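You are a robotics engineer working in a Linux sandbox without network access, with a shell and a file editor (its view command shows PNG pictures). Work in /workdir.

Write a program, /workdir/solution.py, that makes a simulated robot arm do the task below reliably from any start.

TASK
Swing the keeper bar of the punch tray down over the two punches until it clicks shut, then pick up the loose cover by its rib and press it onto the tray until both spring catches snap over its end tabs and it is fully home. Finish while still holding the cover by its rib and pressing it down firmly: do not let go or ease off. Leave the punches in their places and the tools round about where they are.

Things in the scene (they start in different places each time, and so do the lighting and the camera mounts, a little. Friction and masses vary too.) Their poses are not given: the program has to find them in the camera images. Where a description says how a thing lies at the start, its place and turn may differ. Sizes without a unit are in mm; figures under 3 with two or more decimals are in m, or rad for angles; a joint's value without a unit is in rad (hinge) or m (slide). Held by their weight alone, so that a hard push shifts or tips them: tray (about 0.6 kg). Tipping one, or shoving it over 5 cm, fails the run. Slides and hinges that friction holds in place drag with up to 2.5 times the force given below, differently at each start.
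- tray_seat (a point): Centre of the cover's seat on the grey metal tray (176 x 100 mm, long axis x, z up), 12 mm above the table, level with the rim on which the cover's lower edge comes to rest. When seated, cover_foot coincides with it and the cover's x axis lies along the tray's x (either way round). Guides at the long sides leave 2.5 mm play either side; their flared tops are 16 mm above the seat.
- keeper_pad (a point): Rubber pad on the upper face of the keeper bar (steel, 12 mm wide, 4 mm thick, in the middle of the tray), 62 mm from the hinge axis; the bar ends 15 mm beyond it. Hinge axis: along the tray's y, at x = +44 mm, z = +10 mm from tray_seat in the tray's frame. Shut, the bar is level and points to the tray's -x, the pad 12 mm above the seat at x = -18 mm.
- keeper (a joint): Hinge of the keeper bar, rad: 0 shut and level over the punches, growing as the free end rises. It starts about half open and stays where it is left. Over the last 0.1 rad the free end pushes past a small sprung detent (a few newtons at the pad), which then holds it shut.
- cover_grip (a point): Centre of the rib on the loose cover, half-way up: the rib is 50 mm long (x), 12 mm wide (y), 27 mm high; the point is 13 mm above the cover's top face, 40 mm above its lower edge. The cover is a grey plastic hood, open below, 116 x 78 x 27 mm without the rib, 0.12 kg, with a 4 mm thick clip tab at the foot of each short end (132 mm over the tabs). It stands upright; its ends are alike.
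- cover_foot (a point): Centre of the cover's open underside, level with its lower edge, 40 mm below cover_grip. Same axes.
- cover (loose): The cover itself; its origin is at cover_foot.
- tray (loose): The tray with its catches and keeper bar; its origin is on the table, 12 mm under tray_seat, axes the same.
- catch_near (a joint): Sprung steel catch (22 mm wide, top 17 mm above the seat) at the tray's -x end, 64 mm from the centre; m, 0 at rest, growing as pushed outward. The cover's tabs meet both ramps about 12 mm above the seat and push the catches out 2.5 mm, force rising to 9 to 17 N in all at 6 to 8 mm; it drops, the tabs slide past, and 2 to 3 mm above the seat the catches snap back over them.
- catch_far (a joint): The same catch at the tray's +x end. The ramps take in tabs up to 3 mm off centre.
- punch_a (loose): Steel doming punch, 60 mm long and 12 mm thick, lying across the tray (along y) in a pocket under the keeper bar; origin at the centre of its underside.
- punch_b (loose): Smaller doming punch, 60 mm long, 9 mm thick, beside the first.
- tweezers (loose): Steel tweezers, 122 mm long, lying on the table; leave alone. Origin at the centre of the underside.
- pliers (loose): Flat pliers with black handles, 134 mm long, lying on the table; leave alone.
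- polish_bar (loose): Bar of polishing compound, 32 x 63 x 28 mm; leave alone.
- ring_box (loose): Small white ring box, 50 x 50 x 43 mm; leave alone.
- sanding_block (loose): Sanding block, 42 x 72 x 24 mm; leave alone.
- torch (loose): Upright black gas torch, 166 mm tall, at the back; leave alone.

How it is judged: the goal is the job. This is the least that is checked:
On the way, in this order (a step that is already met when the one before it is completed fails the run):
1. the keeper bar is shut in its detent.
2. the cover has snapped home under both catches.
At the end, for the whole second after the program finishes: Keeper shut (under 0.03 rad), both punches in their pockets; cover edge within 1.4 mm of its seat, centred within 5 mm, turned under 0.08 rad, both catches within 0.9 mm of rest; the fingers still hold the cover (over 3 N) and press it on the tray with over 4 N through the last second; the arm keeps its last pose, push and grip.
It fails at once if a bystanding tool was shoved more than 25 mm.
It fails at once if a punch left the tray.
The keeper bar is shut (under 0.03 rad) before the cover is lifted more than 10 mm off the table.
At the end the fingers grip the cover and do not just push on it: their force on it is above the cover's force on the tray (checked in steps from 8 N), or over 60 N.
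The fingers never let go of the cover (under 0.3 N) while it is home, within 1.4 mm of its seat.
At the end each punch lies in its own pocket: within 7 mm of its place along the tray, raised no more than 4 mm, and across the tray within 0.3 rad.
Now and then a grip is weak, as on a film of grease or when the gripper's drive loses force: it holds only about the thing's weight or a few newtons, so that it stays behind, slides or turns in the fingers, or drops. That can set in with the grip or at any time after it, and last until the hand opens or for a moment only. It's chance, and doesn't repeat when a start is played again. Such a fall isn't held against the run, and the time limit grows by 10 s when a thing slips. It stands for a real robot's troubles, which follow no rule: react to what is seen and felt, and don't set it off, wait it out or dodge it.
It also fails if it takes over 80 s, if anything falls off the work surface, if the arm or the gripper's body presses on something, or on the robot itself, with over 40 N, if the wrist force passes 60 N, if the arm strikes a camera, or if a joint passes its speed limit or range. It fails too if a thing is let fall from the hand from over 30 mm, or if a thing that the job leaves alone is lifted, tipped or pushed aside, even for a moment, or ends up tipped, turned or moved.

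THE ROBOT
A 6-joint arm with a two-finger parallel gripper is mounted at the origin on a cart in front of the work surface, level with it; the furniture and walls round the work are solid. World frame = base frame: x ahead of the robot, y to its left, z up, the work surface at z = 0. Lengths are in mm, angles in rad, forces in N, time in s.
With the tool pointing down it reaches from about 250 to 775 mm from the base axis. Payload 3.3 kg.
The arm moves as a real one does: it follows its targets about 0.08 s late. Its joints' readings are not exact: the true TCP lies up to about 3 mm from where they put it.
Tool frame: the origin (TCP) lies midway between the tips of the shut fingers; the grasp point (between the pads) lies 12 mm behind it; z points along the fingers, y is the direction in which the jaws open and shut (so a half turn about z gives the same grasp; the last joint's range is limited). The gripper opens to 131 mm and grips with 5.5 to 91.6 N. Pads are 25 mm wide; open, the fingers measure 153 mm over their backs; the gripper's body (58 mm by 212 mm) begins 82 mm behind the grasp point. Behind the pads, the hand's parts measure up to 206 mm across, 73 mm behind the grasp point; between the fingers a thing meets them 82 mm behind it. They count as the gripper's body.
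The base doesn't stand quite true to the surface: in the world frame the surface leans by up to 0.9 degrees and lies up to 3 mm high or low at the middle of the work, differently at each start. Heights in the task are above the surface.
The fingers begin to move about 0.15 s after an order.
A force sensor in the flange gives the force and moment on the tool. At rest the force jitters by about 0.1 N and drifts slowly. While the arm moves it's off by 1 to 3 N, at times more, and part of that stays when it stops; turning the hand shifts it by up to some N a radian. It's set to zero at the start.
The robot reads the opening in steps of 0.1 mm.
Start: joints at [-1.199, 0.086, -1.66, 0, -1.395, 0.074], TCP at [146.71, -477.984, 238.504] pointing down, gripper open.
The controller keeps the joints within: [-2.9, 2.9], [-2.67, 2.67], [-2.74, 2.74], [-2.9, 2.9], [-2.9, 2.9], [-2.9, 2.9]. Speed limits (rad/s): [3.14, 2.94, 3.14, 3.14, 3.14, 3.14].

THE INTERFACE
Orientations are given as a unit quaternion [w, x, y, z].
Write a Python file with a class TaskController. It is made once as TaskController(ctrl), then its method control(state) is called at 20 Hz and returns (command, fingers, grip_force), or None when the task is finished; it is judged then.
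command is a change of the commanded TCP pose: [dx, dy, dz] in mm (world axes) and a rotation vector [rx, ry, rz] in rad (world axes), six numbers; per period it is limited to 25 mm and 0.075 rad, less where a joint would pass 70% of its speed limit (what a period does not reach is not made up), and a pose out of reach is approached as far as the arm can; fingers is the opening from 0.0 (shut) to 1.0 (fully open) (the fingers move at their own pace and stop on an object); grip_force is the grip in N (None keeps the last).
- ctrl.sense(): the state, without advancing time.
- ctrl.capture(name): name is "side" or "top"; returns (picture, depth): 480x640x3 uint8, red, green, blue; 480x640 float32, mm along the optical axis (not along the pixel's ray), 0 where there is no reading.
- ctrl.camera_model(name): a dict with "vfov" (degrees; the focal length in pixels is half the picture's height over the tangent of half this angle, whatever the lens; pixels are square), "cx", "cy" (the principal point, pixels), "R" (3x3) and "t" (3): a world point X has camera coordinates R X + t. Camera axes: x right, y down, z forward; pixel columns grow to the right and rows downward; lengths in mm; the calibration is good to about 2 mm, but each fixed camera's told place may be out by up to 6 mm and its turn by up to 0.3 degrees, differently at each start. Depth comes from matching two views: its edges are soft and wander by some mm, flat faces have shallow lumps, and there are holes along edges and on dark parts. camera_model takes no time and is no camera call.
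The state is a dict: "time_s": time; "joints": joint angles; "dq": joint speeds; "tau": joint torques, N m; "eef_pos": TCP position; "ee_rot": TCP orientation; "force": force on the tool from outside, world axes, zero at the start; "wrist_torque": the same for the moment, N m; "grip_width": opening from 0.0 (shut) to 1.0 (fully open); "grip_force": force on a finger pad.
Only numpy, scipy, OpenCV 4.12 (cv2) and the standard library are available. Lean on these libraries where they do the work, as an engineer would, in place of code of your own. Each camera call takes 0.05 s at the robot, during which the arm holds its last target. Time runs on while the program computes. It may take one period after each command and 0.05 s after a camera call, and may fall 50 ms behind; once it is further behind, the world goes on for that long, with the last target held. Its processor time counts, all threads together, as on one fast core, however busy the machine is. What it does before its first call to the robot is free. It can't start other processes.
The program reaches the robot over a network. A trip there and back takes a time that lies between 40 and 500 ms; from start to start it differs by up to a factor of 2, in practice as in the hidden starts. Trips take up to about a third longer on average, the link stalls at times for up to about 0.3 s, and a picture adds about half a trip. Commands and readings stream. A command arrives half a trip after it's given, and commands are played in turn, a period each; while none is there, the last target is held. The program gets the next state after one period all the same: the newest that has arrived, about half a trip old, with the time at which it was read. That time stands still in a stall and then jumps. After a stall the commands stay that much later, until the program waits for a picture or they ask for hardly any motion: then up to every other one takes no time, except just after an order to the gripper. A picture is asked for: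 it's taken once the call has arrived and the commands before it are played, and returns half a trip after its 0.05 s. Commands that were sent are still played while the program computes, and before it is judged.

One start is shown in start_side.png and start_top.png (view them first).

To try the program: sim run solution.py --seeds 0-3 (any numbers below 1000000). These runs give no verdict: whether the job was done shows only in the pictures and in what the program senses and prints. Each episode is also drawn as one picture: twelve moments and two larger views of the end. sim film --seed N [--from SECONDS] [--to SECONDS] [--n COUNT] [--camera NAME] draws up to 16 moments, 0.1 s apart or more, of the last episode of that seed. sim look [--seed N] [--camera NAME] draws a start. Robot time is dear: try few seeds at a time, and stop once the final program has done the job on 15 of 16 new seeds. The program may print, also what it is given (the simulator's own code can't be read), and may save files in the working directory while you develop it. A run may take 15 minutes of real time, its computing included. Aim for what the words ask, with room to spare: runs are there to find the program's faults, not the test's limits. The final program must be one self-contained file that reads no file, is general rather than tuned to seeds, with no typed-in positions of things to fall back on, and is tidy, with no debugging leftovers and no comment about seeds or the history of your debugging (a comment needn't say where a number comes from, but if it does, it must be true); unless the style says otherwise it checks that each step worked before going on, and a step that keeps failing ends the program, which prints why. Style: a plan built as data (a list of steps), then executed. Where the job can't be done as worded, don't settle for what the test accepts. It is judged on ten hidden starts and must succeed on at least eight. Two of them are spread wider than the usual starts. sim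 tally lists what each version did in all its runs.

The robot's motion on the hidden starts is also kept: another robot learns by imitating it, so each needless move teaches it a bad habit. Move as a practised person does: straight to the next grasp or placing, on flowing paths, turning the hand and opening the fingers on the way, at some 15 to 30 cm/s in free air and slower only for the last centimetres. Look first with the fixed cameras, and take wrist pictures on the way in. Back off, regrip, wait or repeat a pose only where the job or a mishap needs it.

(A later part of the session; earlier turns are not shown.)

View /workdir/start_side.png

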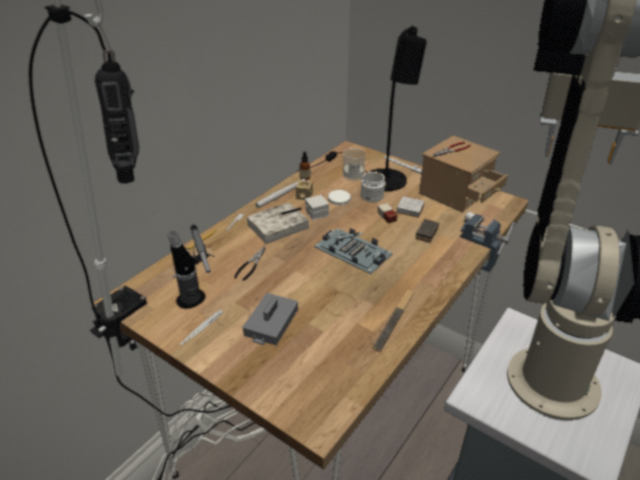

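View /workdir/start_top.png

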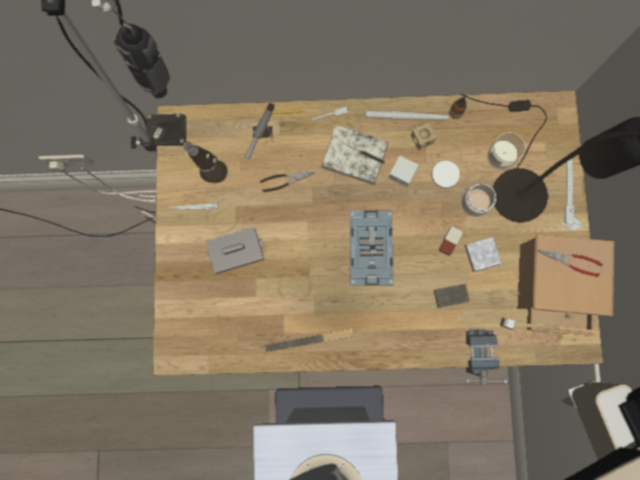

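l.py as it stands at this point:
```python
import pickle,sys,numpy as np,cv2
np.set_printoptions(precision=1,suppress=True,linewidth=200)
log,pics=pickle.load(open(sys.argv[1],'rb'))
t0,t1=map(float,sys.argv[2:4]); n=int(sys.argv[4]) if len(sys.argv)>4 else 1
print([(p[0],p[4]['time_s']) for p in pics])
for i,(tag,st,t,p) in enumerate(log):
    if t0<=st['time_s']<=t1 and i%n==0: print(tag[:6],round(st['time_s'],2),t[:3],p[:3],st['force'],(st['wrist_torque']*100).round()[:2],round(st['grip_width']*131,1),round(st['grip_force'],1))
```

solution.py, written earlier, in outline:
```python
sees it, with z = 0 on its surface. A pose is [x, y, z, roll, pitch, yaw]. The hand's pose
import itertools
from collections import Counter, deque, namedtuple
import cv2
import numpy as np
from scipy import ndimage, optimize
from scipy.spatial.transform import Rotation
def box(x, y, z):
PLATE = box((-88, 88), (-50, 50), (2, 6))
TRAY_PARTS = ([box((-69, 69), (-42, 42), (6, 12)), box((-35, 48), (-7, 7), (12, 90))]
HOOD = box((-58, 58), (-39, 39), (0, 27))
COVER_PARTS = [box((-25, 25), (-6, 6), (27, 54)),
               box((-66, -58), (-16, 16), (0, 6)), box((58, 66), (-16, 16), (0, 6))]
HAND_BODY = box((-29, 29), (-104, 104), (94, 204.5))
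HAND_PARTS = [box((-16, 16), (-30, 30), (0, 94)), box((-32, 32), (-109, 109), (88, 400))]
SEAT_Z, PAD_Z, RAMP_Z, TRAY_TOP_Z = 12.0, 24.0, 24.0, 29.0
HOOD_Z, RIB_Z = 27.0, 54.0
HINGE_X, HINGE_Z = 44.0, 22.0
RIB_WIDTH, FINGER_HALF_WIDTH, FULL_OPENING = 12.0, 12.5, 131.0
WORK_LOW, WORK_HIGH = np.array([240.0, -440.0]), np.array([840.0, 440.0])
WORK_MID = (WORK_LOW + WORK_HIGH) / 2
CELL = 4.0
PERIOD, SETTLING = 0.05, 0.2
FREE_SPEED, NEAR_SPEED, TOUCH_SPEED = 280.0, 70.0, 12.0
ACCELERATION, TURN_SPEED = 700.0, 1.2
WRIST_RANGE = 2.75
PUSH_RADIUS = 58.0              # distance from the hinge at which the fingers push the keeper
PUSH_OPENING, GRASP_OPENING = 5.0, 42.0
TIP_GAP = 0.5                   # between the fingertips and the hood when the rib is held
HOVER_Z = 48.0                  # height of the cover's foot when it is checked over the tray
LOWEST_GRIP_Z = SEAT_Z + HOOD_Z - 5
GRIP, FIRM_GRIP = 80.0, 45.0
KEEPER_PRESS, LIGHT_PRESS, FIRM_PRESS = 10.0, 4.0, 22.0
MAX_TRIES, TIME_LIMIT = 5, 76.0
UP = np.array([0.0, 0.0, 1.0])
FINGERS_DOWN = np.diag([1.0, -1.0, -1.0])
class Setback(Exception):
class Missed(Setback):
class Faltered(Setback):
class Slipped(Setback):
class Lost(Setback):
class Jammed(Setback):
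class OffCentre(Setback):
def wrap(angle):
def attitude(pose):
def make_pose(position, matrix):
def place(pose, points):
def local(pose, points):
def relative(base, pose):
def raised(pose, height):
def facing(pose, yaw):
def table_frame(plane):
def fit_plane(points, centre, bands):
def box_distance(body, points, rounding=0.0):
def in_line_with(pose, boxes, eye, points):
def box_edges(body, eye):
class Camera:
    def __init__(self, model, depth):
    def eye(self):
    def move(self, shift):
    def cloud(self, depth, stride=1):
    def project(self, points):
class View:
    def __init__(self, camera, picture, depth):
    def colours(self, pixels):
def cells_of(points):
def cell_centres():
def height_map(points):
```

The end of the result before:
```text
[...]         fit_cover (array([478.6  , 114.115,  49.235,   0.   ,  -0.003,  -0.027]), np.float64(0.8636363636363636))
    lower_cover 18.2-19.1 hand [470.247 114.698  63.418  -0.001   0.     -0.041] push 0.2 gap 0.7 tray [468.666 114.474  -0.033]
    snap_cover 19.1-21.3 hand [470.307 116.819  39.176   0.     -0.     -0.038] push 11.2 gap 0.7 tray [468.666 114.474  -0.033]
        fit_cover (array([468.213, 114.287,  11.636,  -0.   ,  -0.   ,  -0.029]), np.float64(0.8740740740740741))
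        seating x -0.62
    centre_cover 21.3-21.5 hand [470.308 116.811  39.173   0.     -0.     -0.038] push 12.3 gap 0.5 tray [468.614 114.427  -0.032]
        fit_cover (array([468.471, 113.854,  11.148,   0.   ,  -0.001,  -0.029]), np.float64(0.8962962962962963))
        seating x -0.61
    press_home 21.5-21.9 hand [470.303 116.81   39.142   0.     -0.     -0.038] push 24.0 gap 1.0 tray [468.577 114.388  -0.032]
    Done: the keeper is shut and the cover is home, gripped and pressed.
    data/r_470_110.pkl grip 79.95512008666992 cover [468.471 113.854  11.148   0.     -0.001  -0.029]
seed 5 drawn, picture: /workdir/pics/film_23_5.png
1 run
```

```bash
cd /workdir; python3 l.py data/r_560_130.pkl 10.6 21.9 2
```

View /workdir/pics/film_21_6.png

```text
[('survey', 0.1417), ('survey', 0.3917), ('shut_keeper', 5.8833), ('lower_cover', 10.2917), ('take_fresh_hold', 11.6833), ('lower_cover', 13.0083), ('centre_cover', 16.05), ('press_home', 18.2667), ('centre_cover', 19.7917), ('press_home', 21.8083)]
lower_ 10.61 [576.4 128.1  64.7] [568.5 128.2  74.9] [-3.5  0.6 -0. ] [-1. 16.] 11.6 80.0
lower_ 10.71 [576.4 128.1  62.4] [571.2 128.9  73.7] [-4.3  1.7  1.4] [-2.  3.] 11.6 80.0
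lower_ 10.81 [576.4 128.1  62.4] [581.  128.5  64.4] [ 1.6  1.1 -1.7] [ -2. -60.] 11.6 80.0
lower_ 10.91 [576.4 128.1  62.4] [577.3 127.4  59.4] [0.5 0.3 1.1] [-10. -57.] 11.6 80.0
take_f 11.01 [576.4 128.1  62.4] [575.9 127.5  60.8] [-0.6  1.1 -1.3] [ -4. -21.] 11.6 80.0
take_f 11.11 [576.4 128.1  62.4] [575.9 127.9  62.4] [-1.1  0.7 -1.7] [ -5. -21.] 11.6 80.0
take_f 11.21 [576.4 128.1  62.4] [575.7 128.1  62.6] [-1.1  1.  -1.4] [ -6. -21.] 11.6 80.0
grasp_ 11.68 [576.1 128.   61.7] [575.8 127.7  62.9] [-0.9  0.3  0. ] [ -4. -17.] 42.0 0.0
grasp_ 11.82 [574.1 127.4  57.1] [576.4 127.8  63.4] [-1.   0.6 -0.3] [ -4. -16.] 42.0 0.0
grasp_ 11.93 [571.6 126.6  51.6] [576.7 127.9  63.9] [-0.9  0.6  0.7] [ -4. -12.] 42.0 0.0
grasp_ 12.03 [570.5 126.3  49.1] [579.6 127.   60.2] [0.8 1.1 0.7] [ -3. -30.] 42.0 0.0
grasp_ 12.13 [570.5 126.3  49.1] [572.7 124.4  55.7] [-3.6  0.9  0.9] [-5. 19.] 42.0 0.0
grasp_ 12.22 [570.5 126.3  49.1] [571.2 124.5  53.9] [-1.4  1.3  0.1] [1. 6.] 42.0 0.0
grasp_ 12.33 [570.5 126.3  49.1] [570.2 124.6  53. ] [-1.3  1.  -0.1] [0. 7.] 42.0 0.0
grasp_ 12.43 [570.5 126.3  49.1] [571.  124.9  52.5] [-1.6  0.6  0.1] [-1.  5.] 35.6 0.0
grasp_ 12.53 [570.5 126.3  49.1] [570.8 125.2  51.2] [-1.4  1.4  0.7] [14.  1.] 14.8 0.2
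lower_ 12.62 [570.5 126.3  49.1] [570.7 125.4  50.5] [-1.5  1.   5.7] [-10.  11.] 11.7 79.4
lower_ 12.72 [570.5 126.3  49.1] [570.7 125.6  50.3] [-1.5  0.1  4.6] [-26.  19.] 11.7 79.4
lower_ 13.12 [570.4 127.   52.5] [570.7 126.   49.7] [-1.4 -0.6  4.2] [-36.  18.] 11.7 79.4
lower_ 13.22 [570.3 128.4  59.2] [570.7 126.1  49.7] [-1.5 -0.8  3.9] [-40.  18.] 11.7 79.4
lower_ 13.32 [570.3 129.4  59.3] [570.7 126.4  49.8] [-0.8 -1.6 -0.3] [-40.  12.] 11.7 79.4
snap_c 13.43 [570.3 129.4  57.3] [570.5 128.   54.1] [-1.3  0.8 -1.7] [2. 0.] 11.7 79.4
snap_c 13.53 [570.3 129.4  56.1] [569.9 129.5  58.8] [-1.5  0.8 -0.2] [3. 1.] 11.7 79.4
snap_c 13.62 [570.3 129.4  54.9] [569.9 129.7  58.9] [-1.6  0.7 -1.6] [0. 6.] 11.7 79.4
snap_c 13.72 [570.3 129.4  54.9] [570.5 129.9  58.9] [-2.   0.4 -1.9] [-1.  8.] 11.7 79.4
snap_c 13.82 [570.3 129.4  54.9] [571.5 130.   58.3] [-1.4  0.8 -1.2] [-1.  5.] 11.7 79.4
snap_c 13.93 [570.3 129.4  54.3] [571.5 129.9  57.3] [-1.6  0.5 -1.7] [-0.  8.] 11.7 79.4
snap_c 14.03 [570.3 129.4  53.7] [571.4 129.9  56.7] [-1.5  1.3 -1.3] [-1.  6.] 11.7 79.4
snap_c 14.12 [570.3 129.4  53.1] [571.4 129.9  56.1] [-1.5  1.1 -1.1] [-1.  5.] 11.7 79.4
snap_c 14.22 [570.3 129.4  51.9] [570.8 129.7  54.8] [-2.4  0.8 -1. ] [-1.  7.] 11.7 79.4
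snap_c 14.32 [570.3 129.4  50.9] [570.5 129.6  53.9] [-2.   0.6 -0.8] [-1.  6.] 11.7 79.4
snap_c 14.43 [570.3 129.4  49.8] [570.5 129.6  52.8] [-0.8  0.6 -0.4] [-4. -9.] 11.7 79.4
snap_c 14.53 [570.3 129.4  48.9] [570.9 129.6  51.9] [0.  0.7 0.4] [ -6. -27.] 11.7 79.4
snap_c 14.62 [570.3 129.4  48.1] [571.3 129.6  51.1] [1.  0.3 1.3] [-11. -42.] 11.7 79.4
snap_c 14.72 [570.3 129.4  47.2] [571.  129.5  50.2] [-0.7  0.9  6.3] [  6. -10.] 11.7 79.4
snap_c 14.82 [570.3 129.4  46.5] [570.9 129.5  49.5] [-0.3  0.3  6.3] [-3. -3.] 11.7 79.4
snap_c 14.93 [570.3 129.4  45.5] [570.9 129.4  48.5] [0.1 0.5 5.9] [-4. -7.] 11.7 79.4
snap_c 15.03 [570.3 129.4  44.8] [571.  129.5  47.8] [0.3 0.  6. ] [-10.  -8.] 11.7 79.4
snap_c 15.13 [570.3 129.4  44. ] [571.1 129.5  47. ] [ 0.6 -0.   6.9] [-11. -10.] 11.7 79.4
snap_c 15.22 [570.3 129.4  43.4] [571.2 129.5  46.4] [ 1.1 -0.1  6.9] [-11. -13.] 11.7 79.4
snap_c 15.32 [570.3 129.4  42.8] [571.3 129.5  45.8] [ 1.4 -0.4  7.9] [-12. -11.] 11.7 79.4
snap_c 15.43 [570.3 129.4  42.5] [571.4 129.5  45.5] [ 0.9 -0.4  8.3] [-19.  -6.] 11.7 79.4
snap_c 15.53 [570.3 129.4  42. ] [571.5 129.6  45.1] [ 0.9 -0.1  7.5] [-13.  -7.] 11.7 79.4
snap_c 15.62 [570.3 129.4  40.9] [571.2 129.5  43.8] [ 1.1  0.3 -2.8] [  4. -17.] 11.7 79.4
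snap_c 15.72 [570.3 129.4  40.9] [569.7 129.1  42.1] [-1.   1.1  2.5] [  5. -30.] 11.7 79.4
centre 16.05 [570.  129.5  40.9] [569.7 129.1  41.8] [-6.2  2.5 11.5] [16. 47.] 11.7 79.4
centre 16.23 [568.9 129.7  40.9] [569.7 129.1  41.8] [-6.2  2.6 11.2] [16. 47.] 11.7 79.4
centre 16.32 [567.8 129.9  40.9] [569.7 129.1  41.8] [-5.8  2.6 11.5] [19. 41.] 11.7 79.4
centre 16.43 [566.7 130.1  40.9] [569.5 129.   41.4] [-7.2  5.5 22.1] [69. 27.] 11.7 79.4
centre 16.52 [565.6 130.2  40.9] [569.4 129.1  41.1] [-5.3  5.3 23.1] [ 59. -28.] 11.7 79.6
centre 16.62 [565.4 130.3  40.9] [569.3 129.1  41.1] [-0.9  3.4 18.4] [  17. -128.] 11.7 79.7
centre 16.73 [565.4 130.3  40.9] [569.2 129.1  41. ] [ 2.9  2.4 15.2] [  -5. -195.] 11.7 79.7
press_ 16.82 [565.4 130.3  40.3] [568.6 128.9  41. ] [ 3.   1.4 15.2] [ -22. -195.] 11.7 79.7
press_ 16.93 [565.4 130.3  39.2] [568.6 128.8  41. ] [ 2.8  1.6 15.1] [ -22. -198.] 11.7 79.7
press_ 17.02 [565.4 130.3  39. ] [568.6 128.8  40.9] [ 1.1  1.7 16.8] [ -19. -155.] 11.7 79.7
press_ 17.13 [565.4 130.3  38.8] [568.5 128.9  40.8] [-1.9  3.4 21. ] [  20. -112.] 11.7 79.8
press_ 17.23 [565.4 130.3  38.6] [568.5 129.   40.7] [-2.7  2.4 22.3] [ -13. -106.] 11.7 79.8
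press_ 17.32 [565.4 130.3  38.5] [568.4 129.   40.6] [-2.4  2.7 21.3] [  7. -94.] 11.7 79.9
press_ 17.43 [565.4 130.3  38.3] [568.4 129.   40.6] [-3.5  3.1 22.9] [ 15. -83.] 11.7 79.9
press_ 17.52 [565.4 130.3  38.2] [568.4 129.   40.6] [-4.1  3.  23.1] [ 15. -73.] 11.7 79.9
press_ 17.62 [565.4 130.3  38.1] [568.4 129.   40.6] [-4.5  3.2 23.7] [ 15. -62.] 11.7 79.9
press_ 17.73 [565.4 130.3  38. ] [568.4 129.   40.6] [-5.   3.2 24. ] [ 16. -54.] 11.7 79.9
press_ 17.82 [565.4 130.3  37.9] [568.4 129.   40.5] [-5.1  3.7 25.2] [ 23. -55.] 11.7 79.9
press_ 17.93 [565.4 130.3  37.7] [568.4 129.   40.5] [-5.1  2.4 25.2] [-11. -60.] 11.7 79.9
press_ 18.02 [565.4 130.3  37.6] [568.4 129.   40.5] [-5.6  2.4 26.3] [ -6. -53.] 11.7 79.9
ease_p 18.39 [565.4 130.3  38.5] [568.2 129.1  40.3] [-6.2  2.9 26. ] [ 15. -40.] 11.7 79.9
ease_p 18.49 [565.4 130.3  39.5] [568.3 129.1  40.3] [-6.2  3.  25.8] [ 16. -41.] 11.7 79.9
ease_p 18.59 [565.4 130.3  39.9] [568.3 129.1  40.3] [-6.   3.  25.8] [ 15. -41.] 11.7 79.9
ease_p 18.69 [565.4 130.3  39.9] [568.3 129.1  40.3] [-6.1  3.1 25.9] [ 15. -41.] 11.7 79.9
ease_p 18.79 [565.4 130.3  39.9] [568.3 129.1  40.3] [-6.1  2.9 25.8] [ 16. -41.] 11.7 79.9
ease_p 18.89 [565.4 130.3  39.9] [568.3 129.1  40.3] [-6.  3. 26.] [ 15. -41.] 11.7 79.9
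ease_p 19.0 [565.4 130.3  39.9] [568.2 129.1  40.3] [-6.2  2.8 25.7] [ 16. -41.] 11.7 79.9
ease_p 19.09 [565.4 130.3  39.9] [568.3 129.1  40.3] [-5.8  3.1 25.8] [ 15. -39.] 11.7 79.9
ease_p 19.19 [565.4 130.3  39.9] [568.3 129.1  40.3] [-6.1  3.  25.6] [ 15. -40.] 11.7 79.9
ease_p 19.3 [565.4 130.3  39.9] [568.3 129.1  40.3] [-5.9  2.9 25.9] [ 15. -41.] 11.7 79.9
ease_p 19.4 [565.4 130.3  39.9] [568.2 129.1  40.3] [-6.   2.8 25.7] [ 15. -40.] 11.7 79.9
ease_p 19.49 [565.4 130.3  39.9] [568.3 129.1  40.3] [-5.9  2.9 26. ] [ 16. -41.] 11.7 79.9
centre 19.79 [565.1 130.3  39.9] [568.3 129.1  40.3] [-6.1  2.9 25.8] [ 15. -41.] 11.7 79.9
centre 19.98 [564.  130.5  39.9] [568.2 129.1  40.3] [-6.   2.9 25.7] [ 15. -43.] 11.7 79.9
centre 20.07 [562.9 130.7  39.9] [568.2 129.1  40.3] [-5.   2.3 24.3] [  4. -55.] 11.7 79.9
centre 20.17 [561.8 130.9  39.9] [568.2 129.1  40.4] [ 4.1  1.2 16.7] [ -21. -229.] 11.7 79.9
centre 20.27 [560.7 131.1  39.9] [567.3 129.   40.3] [ 4.1  0.6 17. ] [ -42. -237.] 11.7 79.9
centre 20.38 [560.4 131.2  39.9] [566.1 129.   40.3] [ 3.9 -0.2 16.1] [ -52. -237.] 11.7 79.9
centre 20.47 [560.4 131.2  39.9] [565.2 129.1  40.2] [ 4.2 -0.2 15.8] [ -57. -253.] 11.7 79.9
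press_ 20.57 [560.4 131.2  39.3] [564.5 129.2  40.2] [ 3.9 -0.6 15.5] [ -55. -252.] 11.7 79.9
press_ 20.67 [560.4 131.2  38.4] [564.5 129.2  40.2] [ 4.1 -0.4 15.7] [ -56. -252.] 11.7 79.9
press_ 20.77 [560.4 131.2  38.3] [564.5 129.2  40.2] [ 2.3 -0.6 17.7] [ -58. -211.] 11.7 79.9
press_ 20.87 [560.4 131.2  38.2] [564.5 129.2  40.2] [-0.   0.1 23. ] [ -48. -168.] 11.7 79.9
press_ 20.97 [560.4 131.2  38.1] [564.5 129.2  40.2] [-0.9  0.3 23.7] [ -46. -157.] 11.7 79.9
press_ 21.07 [560.4 131.2  38. ] [564.5 129.2  40.2] [-1.4  0.4 24.3] [ -44. -150.] 11.7 79.9
press_ 21.17 [560.4 131.2  37.8] [564.5 129.2  40.1] [-1.7  0.5 24.8] [ -44. -145.] 11.7 79.9
press_ 21.27 [560.4 131.2  37.7] [564.4 129.2  40.1] [-2.   0.4 25.4] [ -42. -138.] 11.7 79.9
press_ 21.37 [560.4 131.2  37.6] [564.4 129.3  40.1] [-1.6 -0.7 25. ] [ -66. -139.] 11.7 80.0
press_ 21.47 [560.4 131.2  37.4] [564.4 129.3  40. ] [-2.1 -0.6 25.3] [ -66. -137.] 11.7 80.0
press_ 21.57 [560.4 131.2  37.3] [564.4 129.3  40. ] [-2.5 -0.7 26.3] [ -67. -127.] 11.7 80.0
```

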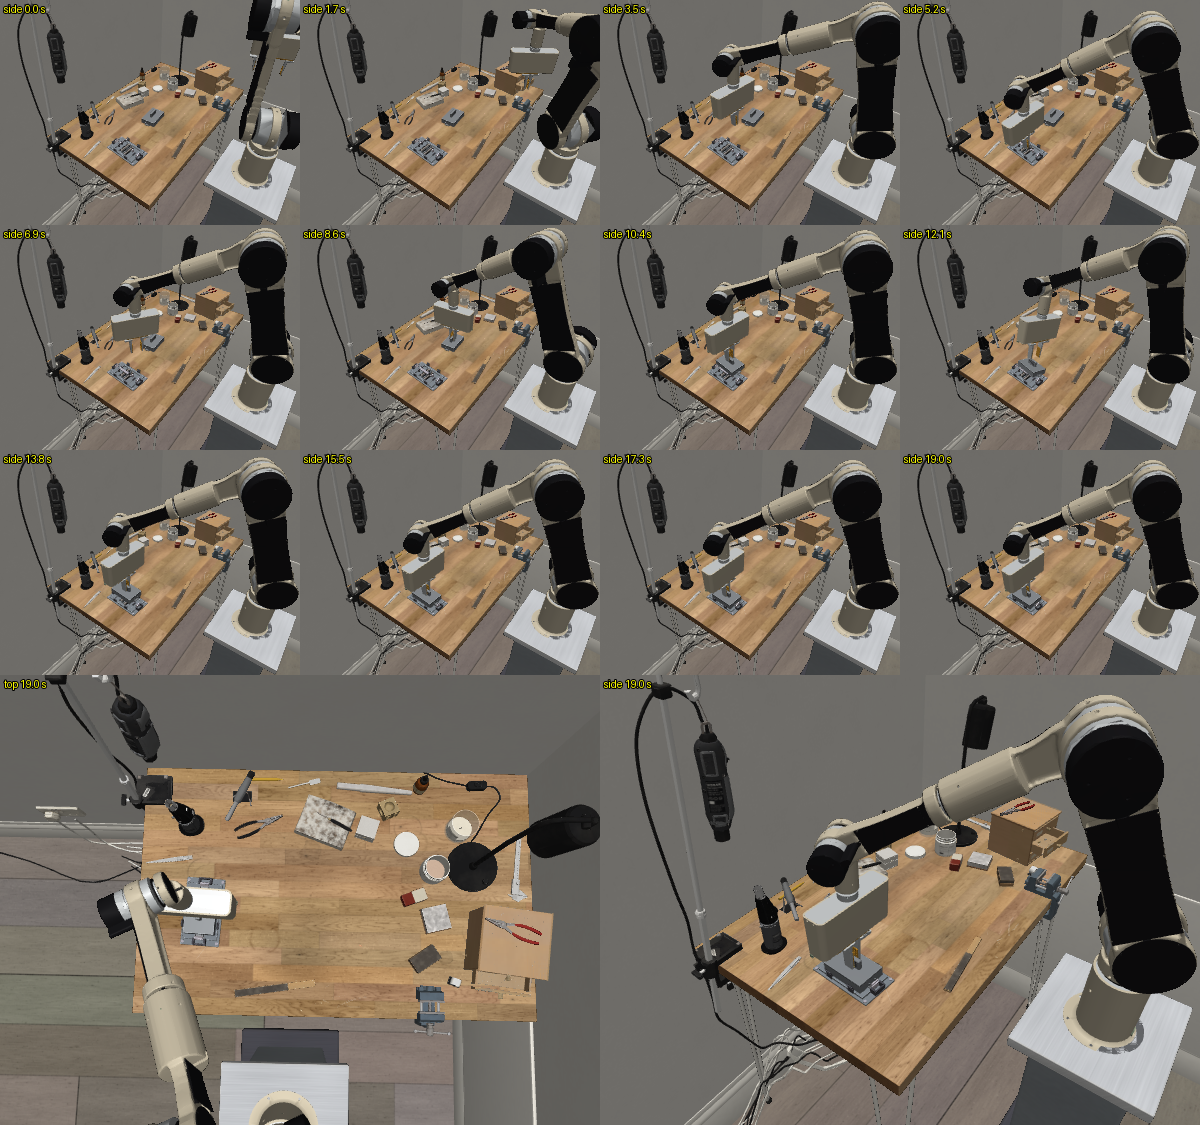

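```bash
cd /workdir; cat > t11.py <<'E'
import solution
from solution import *
import pickle,sys
np.set_printoptions(precision=3,suppress=True,linewidth=200)
tiles=[];fe=solution.fit_edges
def fe2(view,guess,spread,points,*a,**k):
    pose,q=fe(view,guess,spread,points,*a,**k); cur.append(view.camera.project(place(pose,points))); return pose,q
solution.fit_edges=fe2
log,pics=pickle.load(open(sys.argv[1],'rb')); cam=Camera(pics[1][3],pics[1][2][1]); cur=[]
v=View(cam,*pics[1][2]); g=log[-1][2]*[1,1,0,0,0,1]; tray,q=fit_outline(v,g,PLATE,TRAY_PARTS)
for i in map(int,sys.argv[2:]):
    tag,n,x,m,st,R,o=pics[i]
    a=Arm(); a.state=st; a.set_frame(R,o); v=View(cam,*x); h=a.pose; cur=[]; hid=[(h,HAND_PARTS)]
    c,q=fit_cover(v,raised(h,-28),h,10); print(tag,'  cover',c,q,relative(h,c)); hid.append((c,[HOOD]+COVER_PARTS))
    print('  tray',*fit_outline(v,tray,PLATE,TRAY_PARTS,hid))
    c=(cam.project(tray[:3])-[55,50]).astype(int); S=7
    t=cv2.resize(cv2.convertScaleAbs(x[0][c[1]:c[1]+85,c[0]:c[0]+110,::-1],alpha=1.7),None,fx=S,fy=S,interpolation=cv2.INTER_CUBIC)
    for p in np.vstack(cur): cv2.circle(t,tuple(((p-c+.5)*S-.5).round().astype(int)),1,(0,255,0),-1)
    tiles.append(t)
cv2.imwrite('a.png',np.vstack([np.hstack(tiles[i:i+2]) for i in range(0,len(tiles),2)]))
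E
python3 t11.py data/r_560_130.pkl 5 6 7 9
```

View /workdir/a.png

```text
lower_cover   cover [568.764 125.021  21.66   -0.002   0.009  -0.149] 0.9781021897810219 [ -1.639  -1.184 -28.167  -0.001   0.004   0.019]
  tray [568.227 128.784  -0.      0.      0.     -0.179] 1.0
centre_cover   cover [567.849 128.332  13.564  -0.001   0.003  -0.171] 0.8985507246376812 [ -1.701  -1.048 -28.286  -0.      0.003   0.017]
  tray [561.455 129.461  -0.      0.      0.     -0.177] 0.9904761904761905
press_home   cover [566.555 128.22   12.058  -0.001  -0.004  -0.174] 0.9130434782608695 [ -1.708  -1.212 -28.301  -0.002   0.001   0.015]
  tray [561.449 129.454  -0.      0.      0.     -0.176] 1.0
press_home   cover [562.535 128.647  11.864  -0.002  -0.007  -0.176] 0.9130434782608695 [ -1.799  -0.972 -28.065  -0.002   0.001   0.014]
  tray [561.466 129.439  -0.      0.      0.     -0.176] 1.0
```

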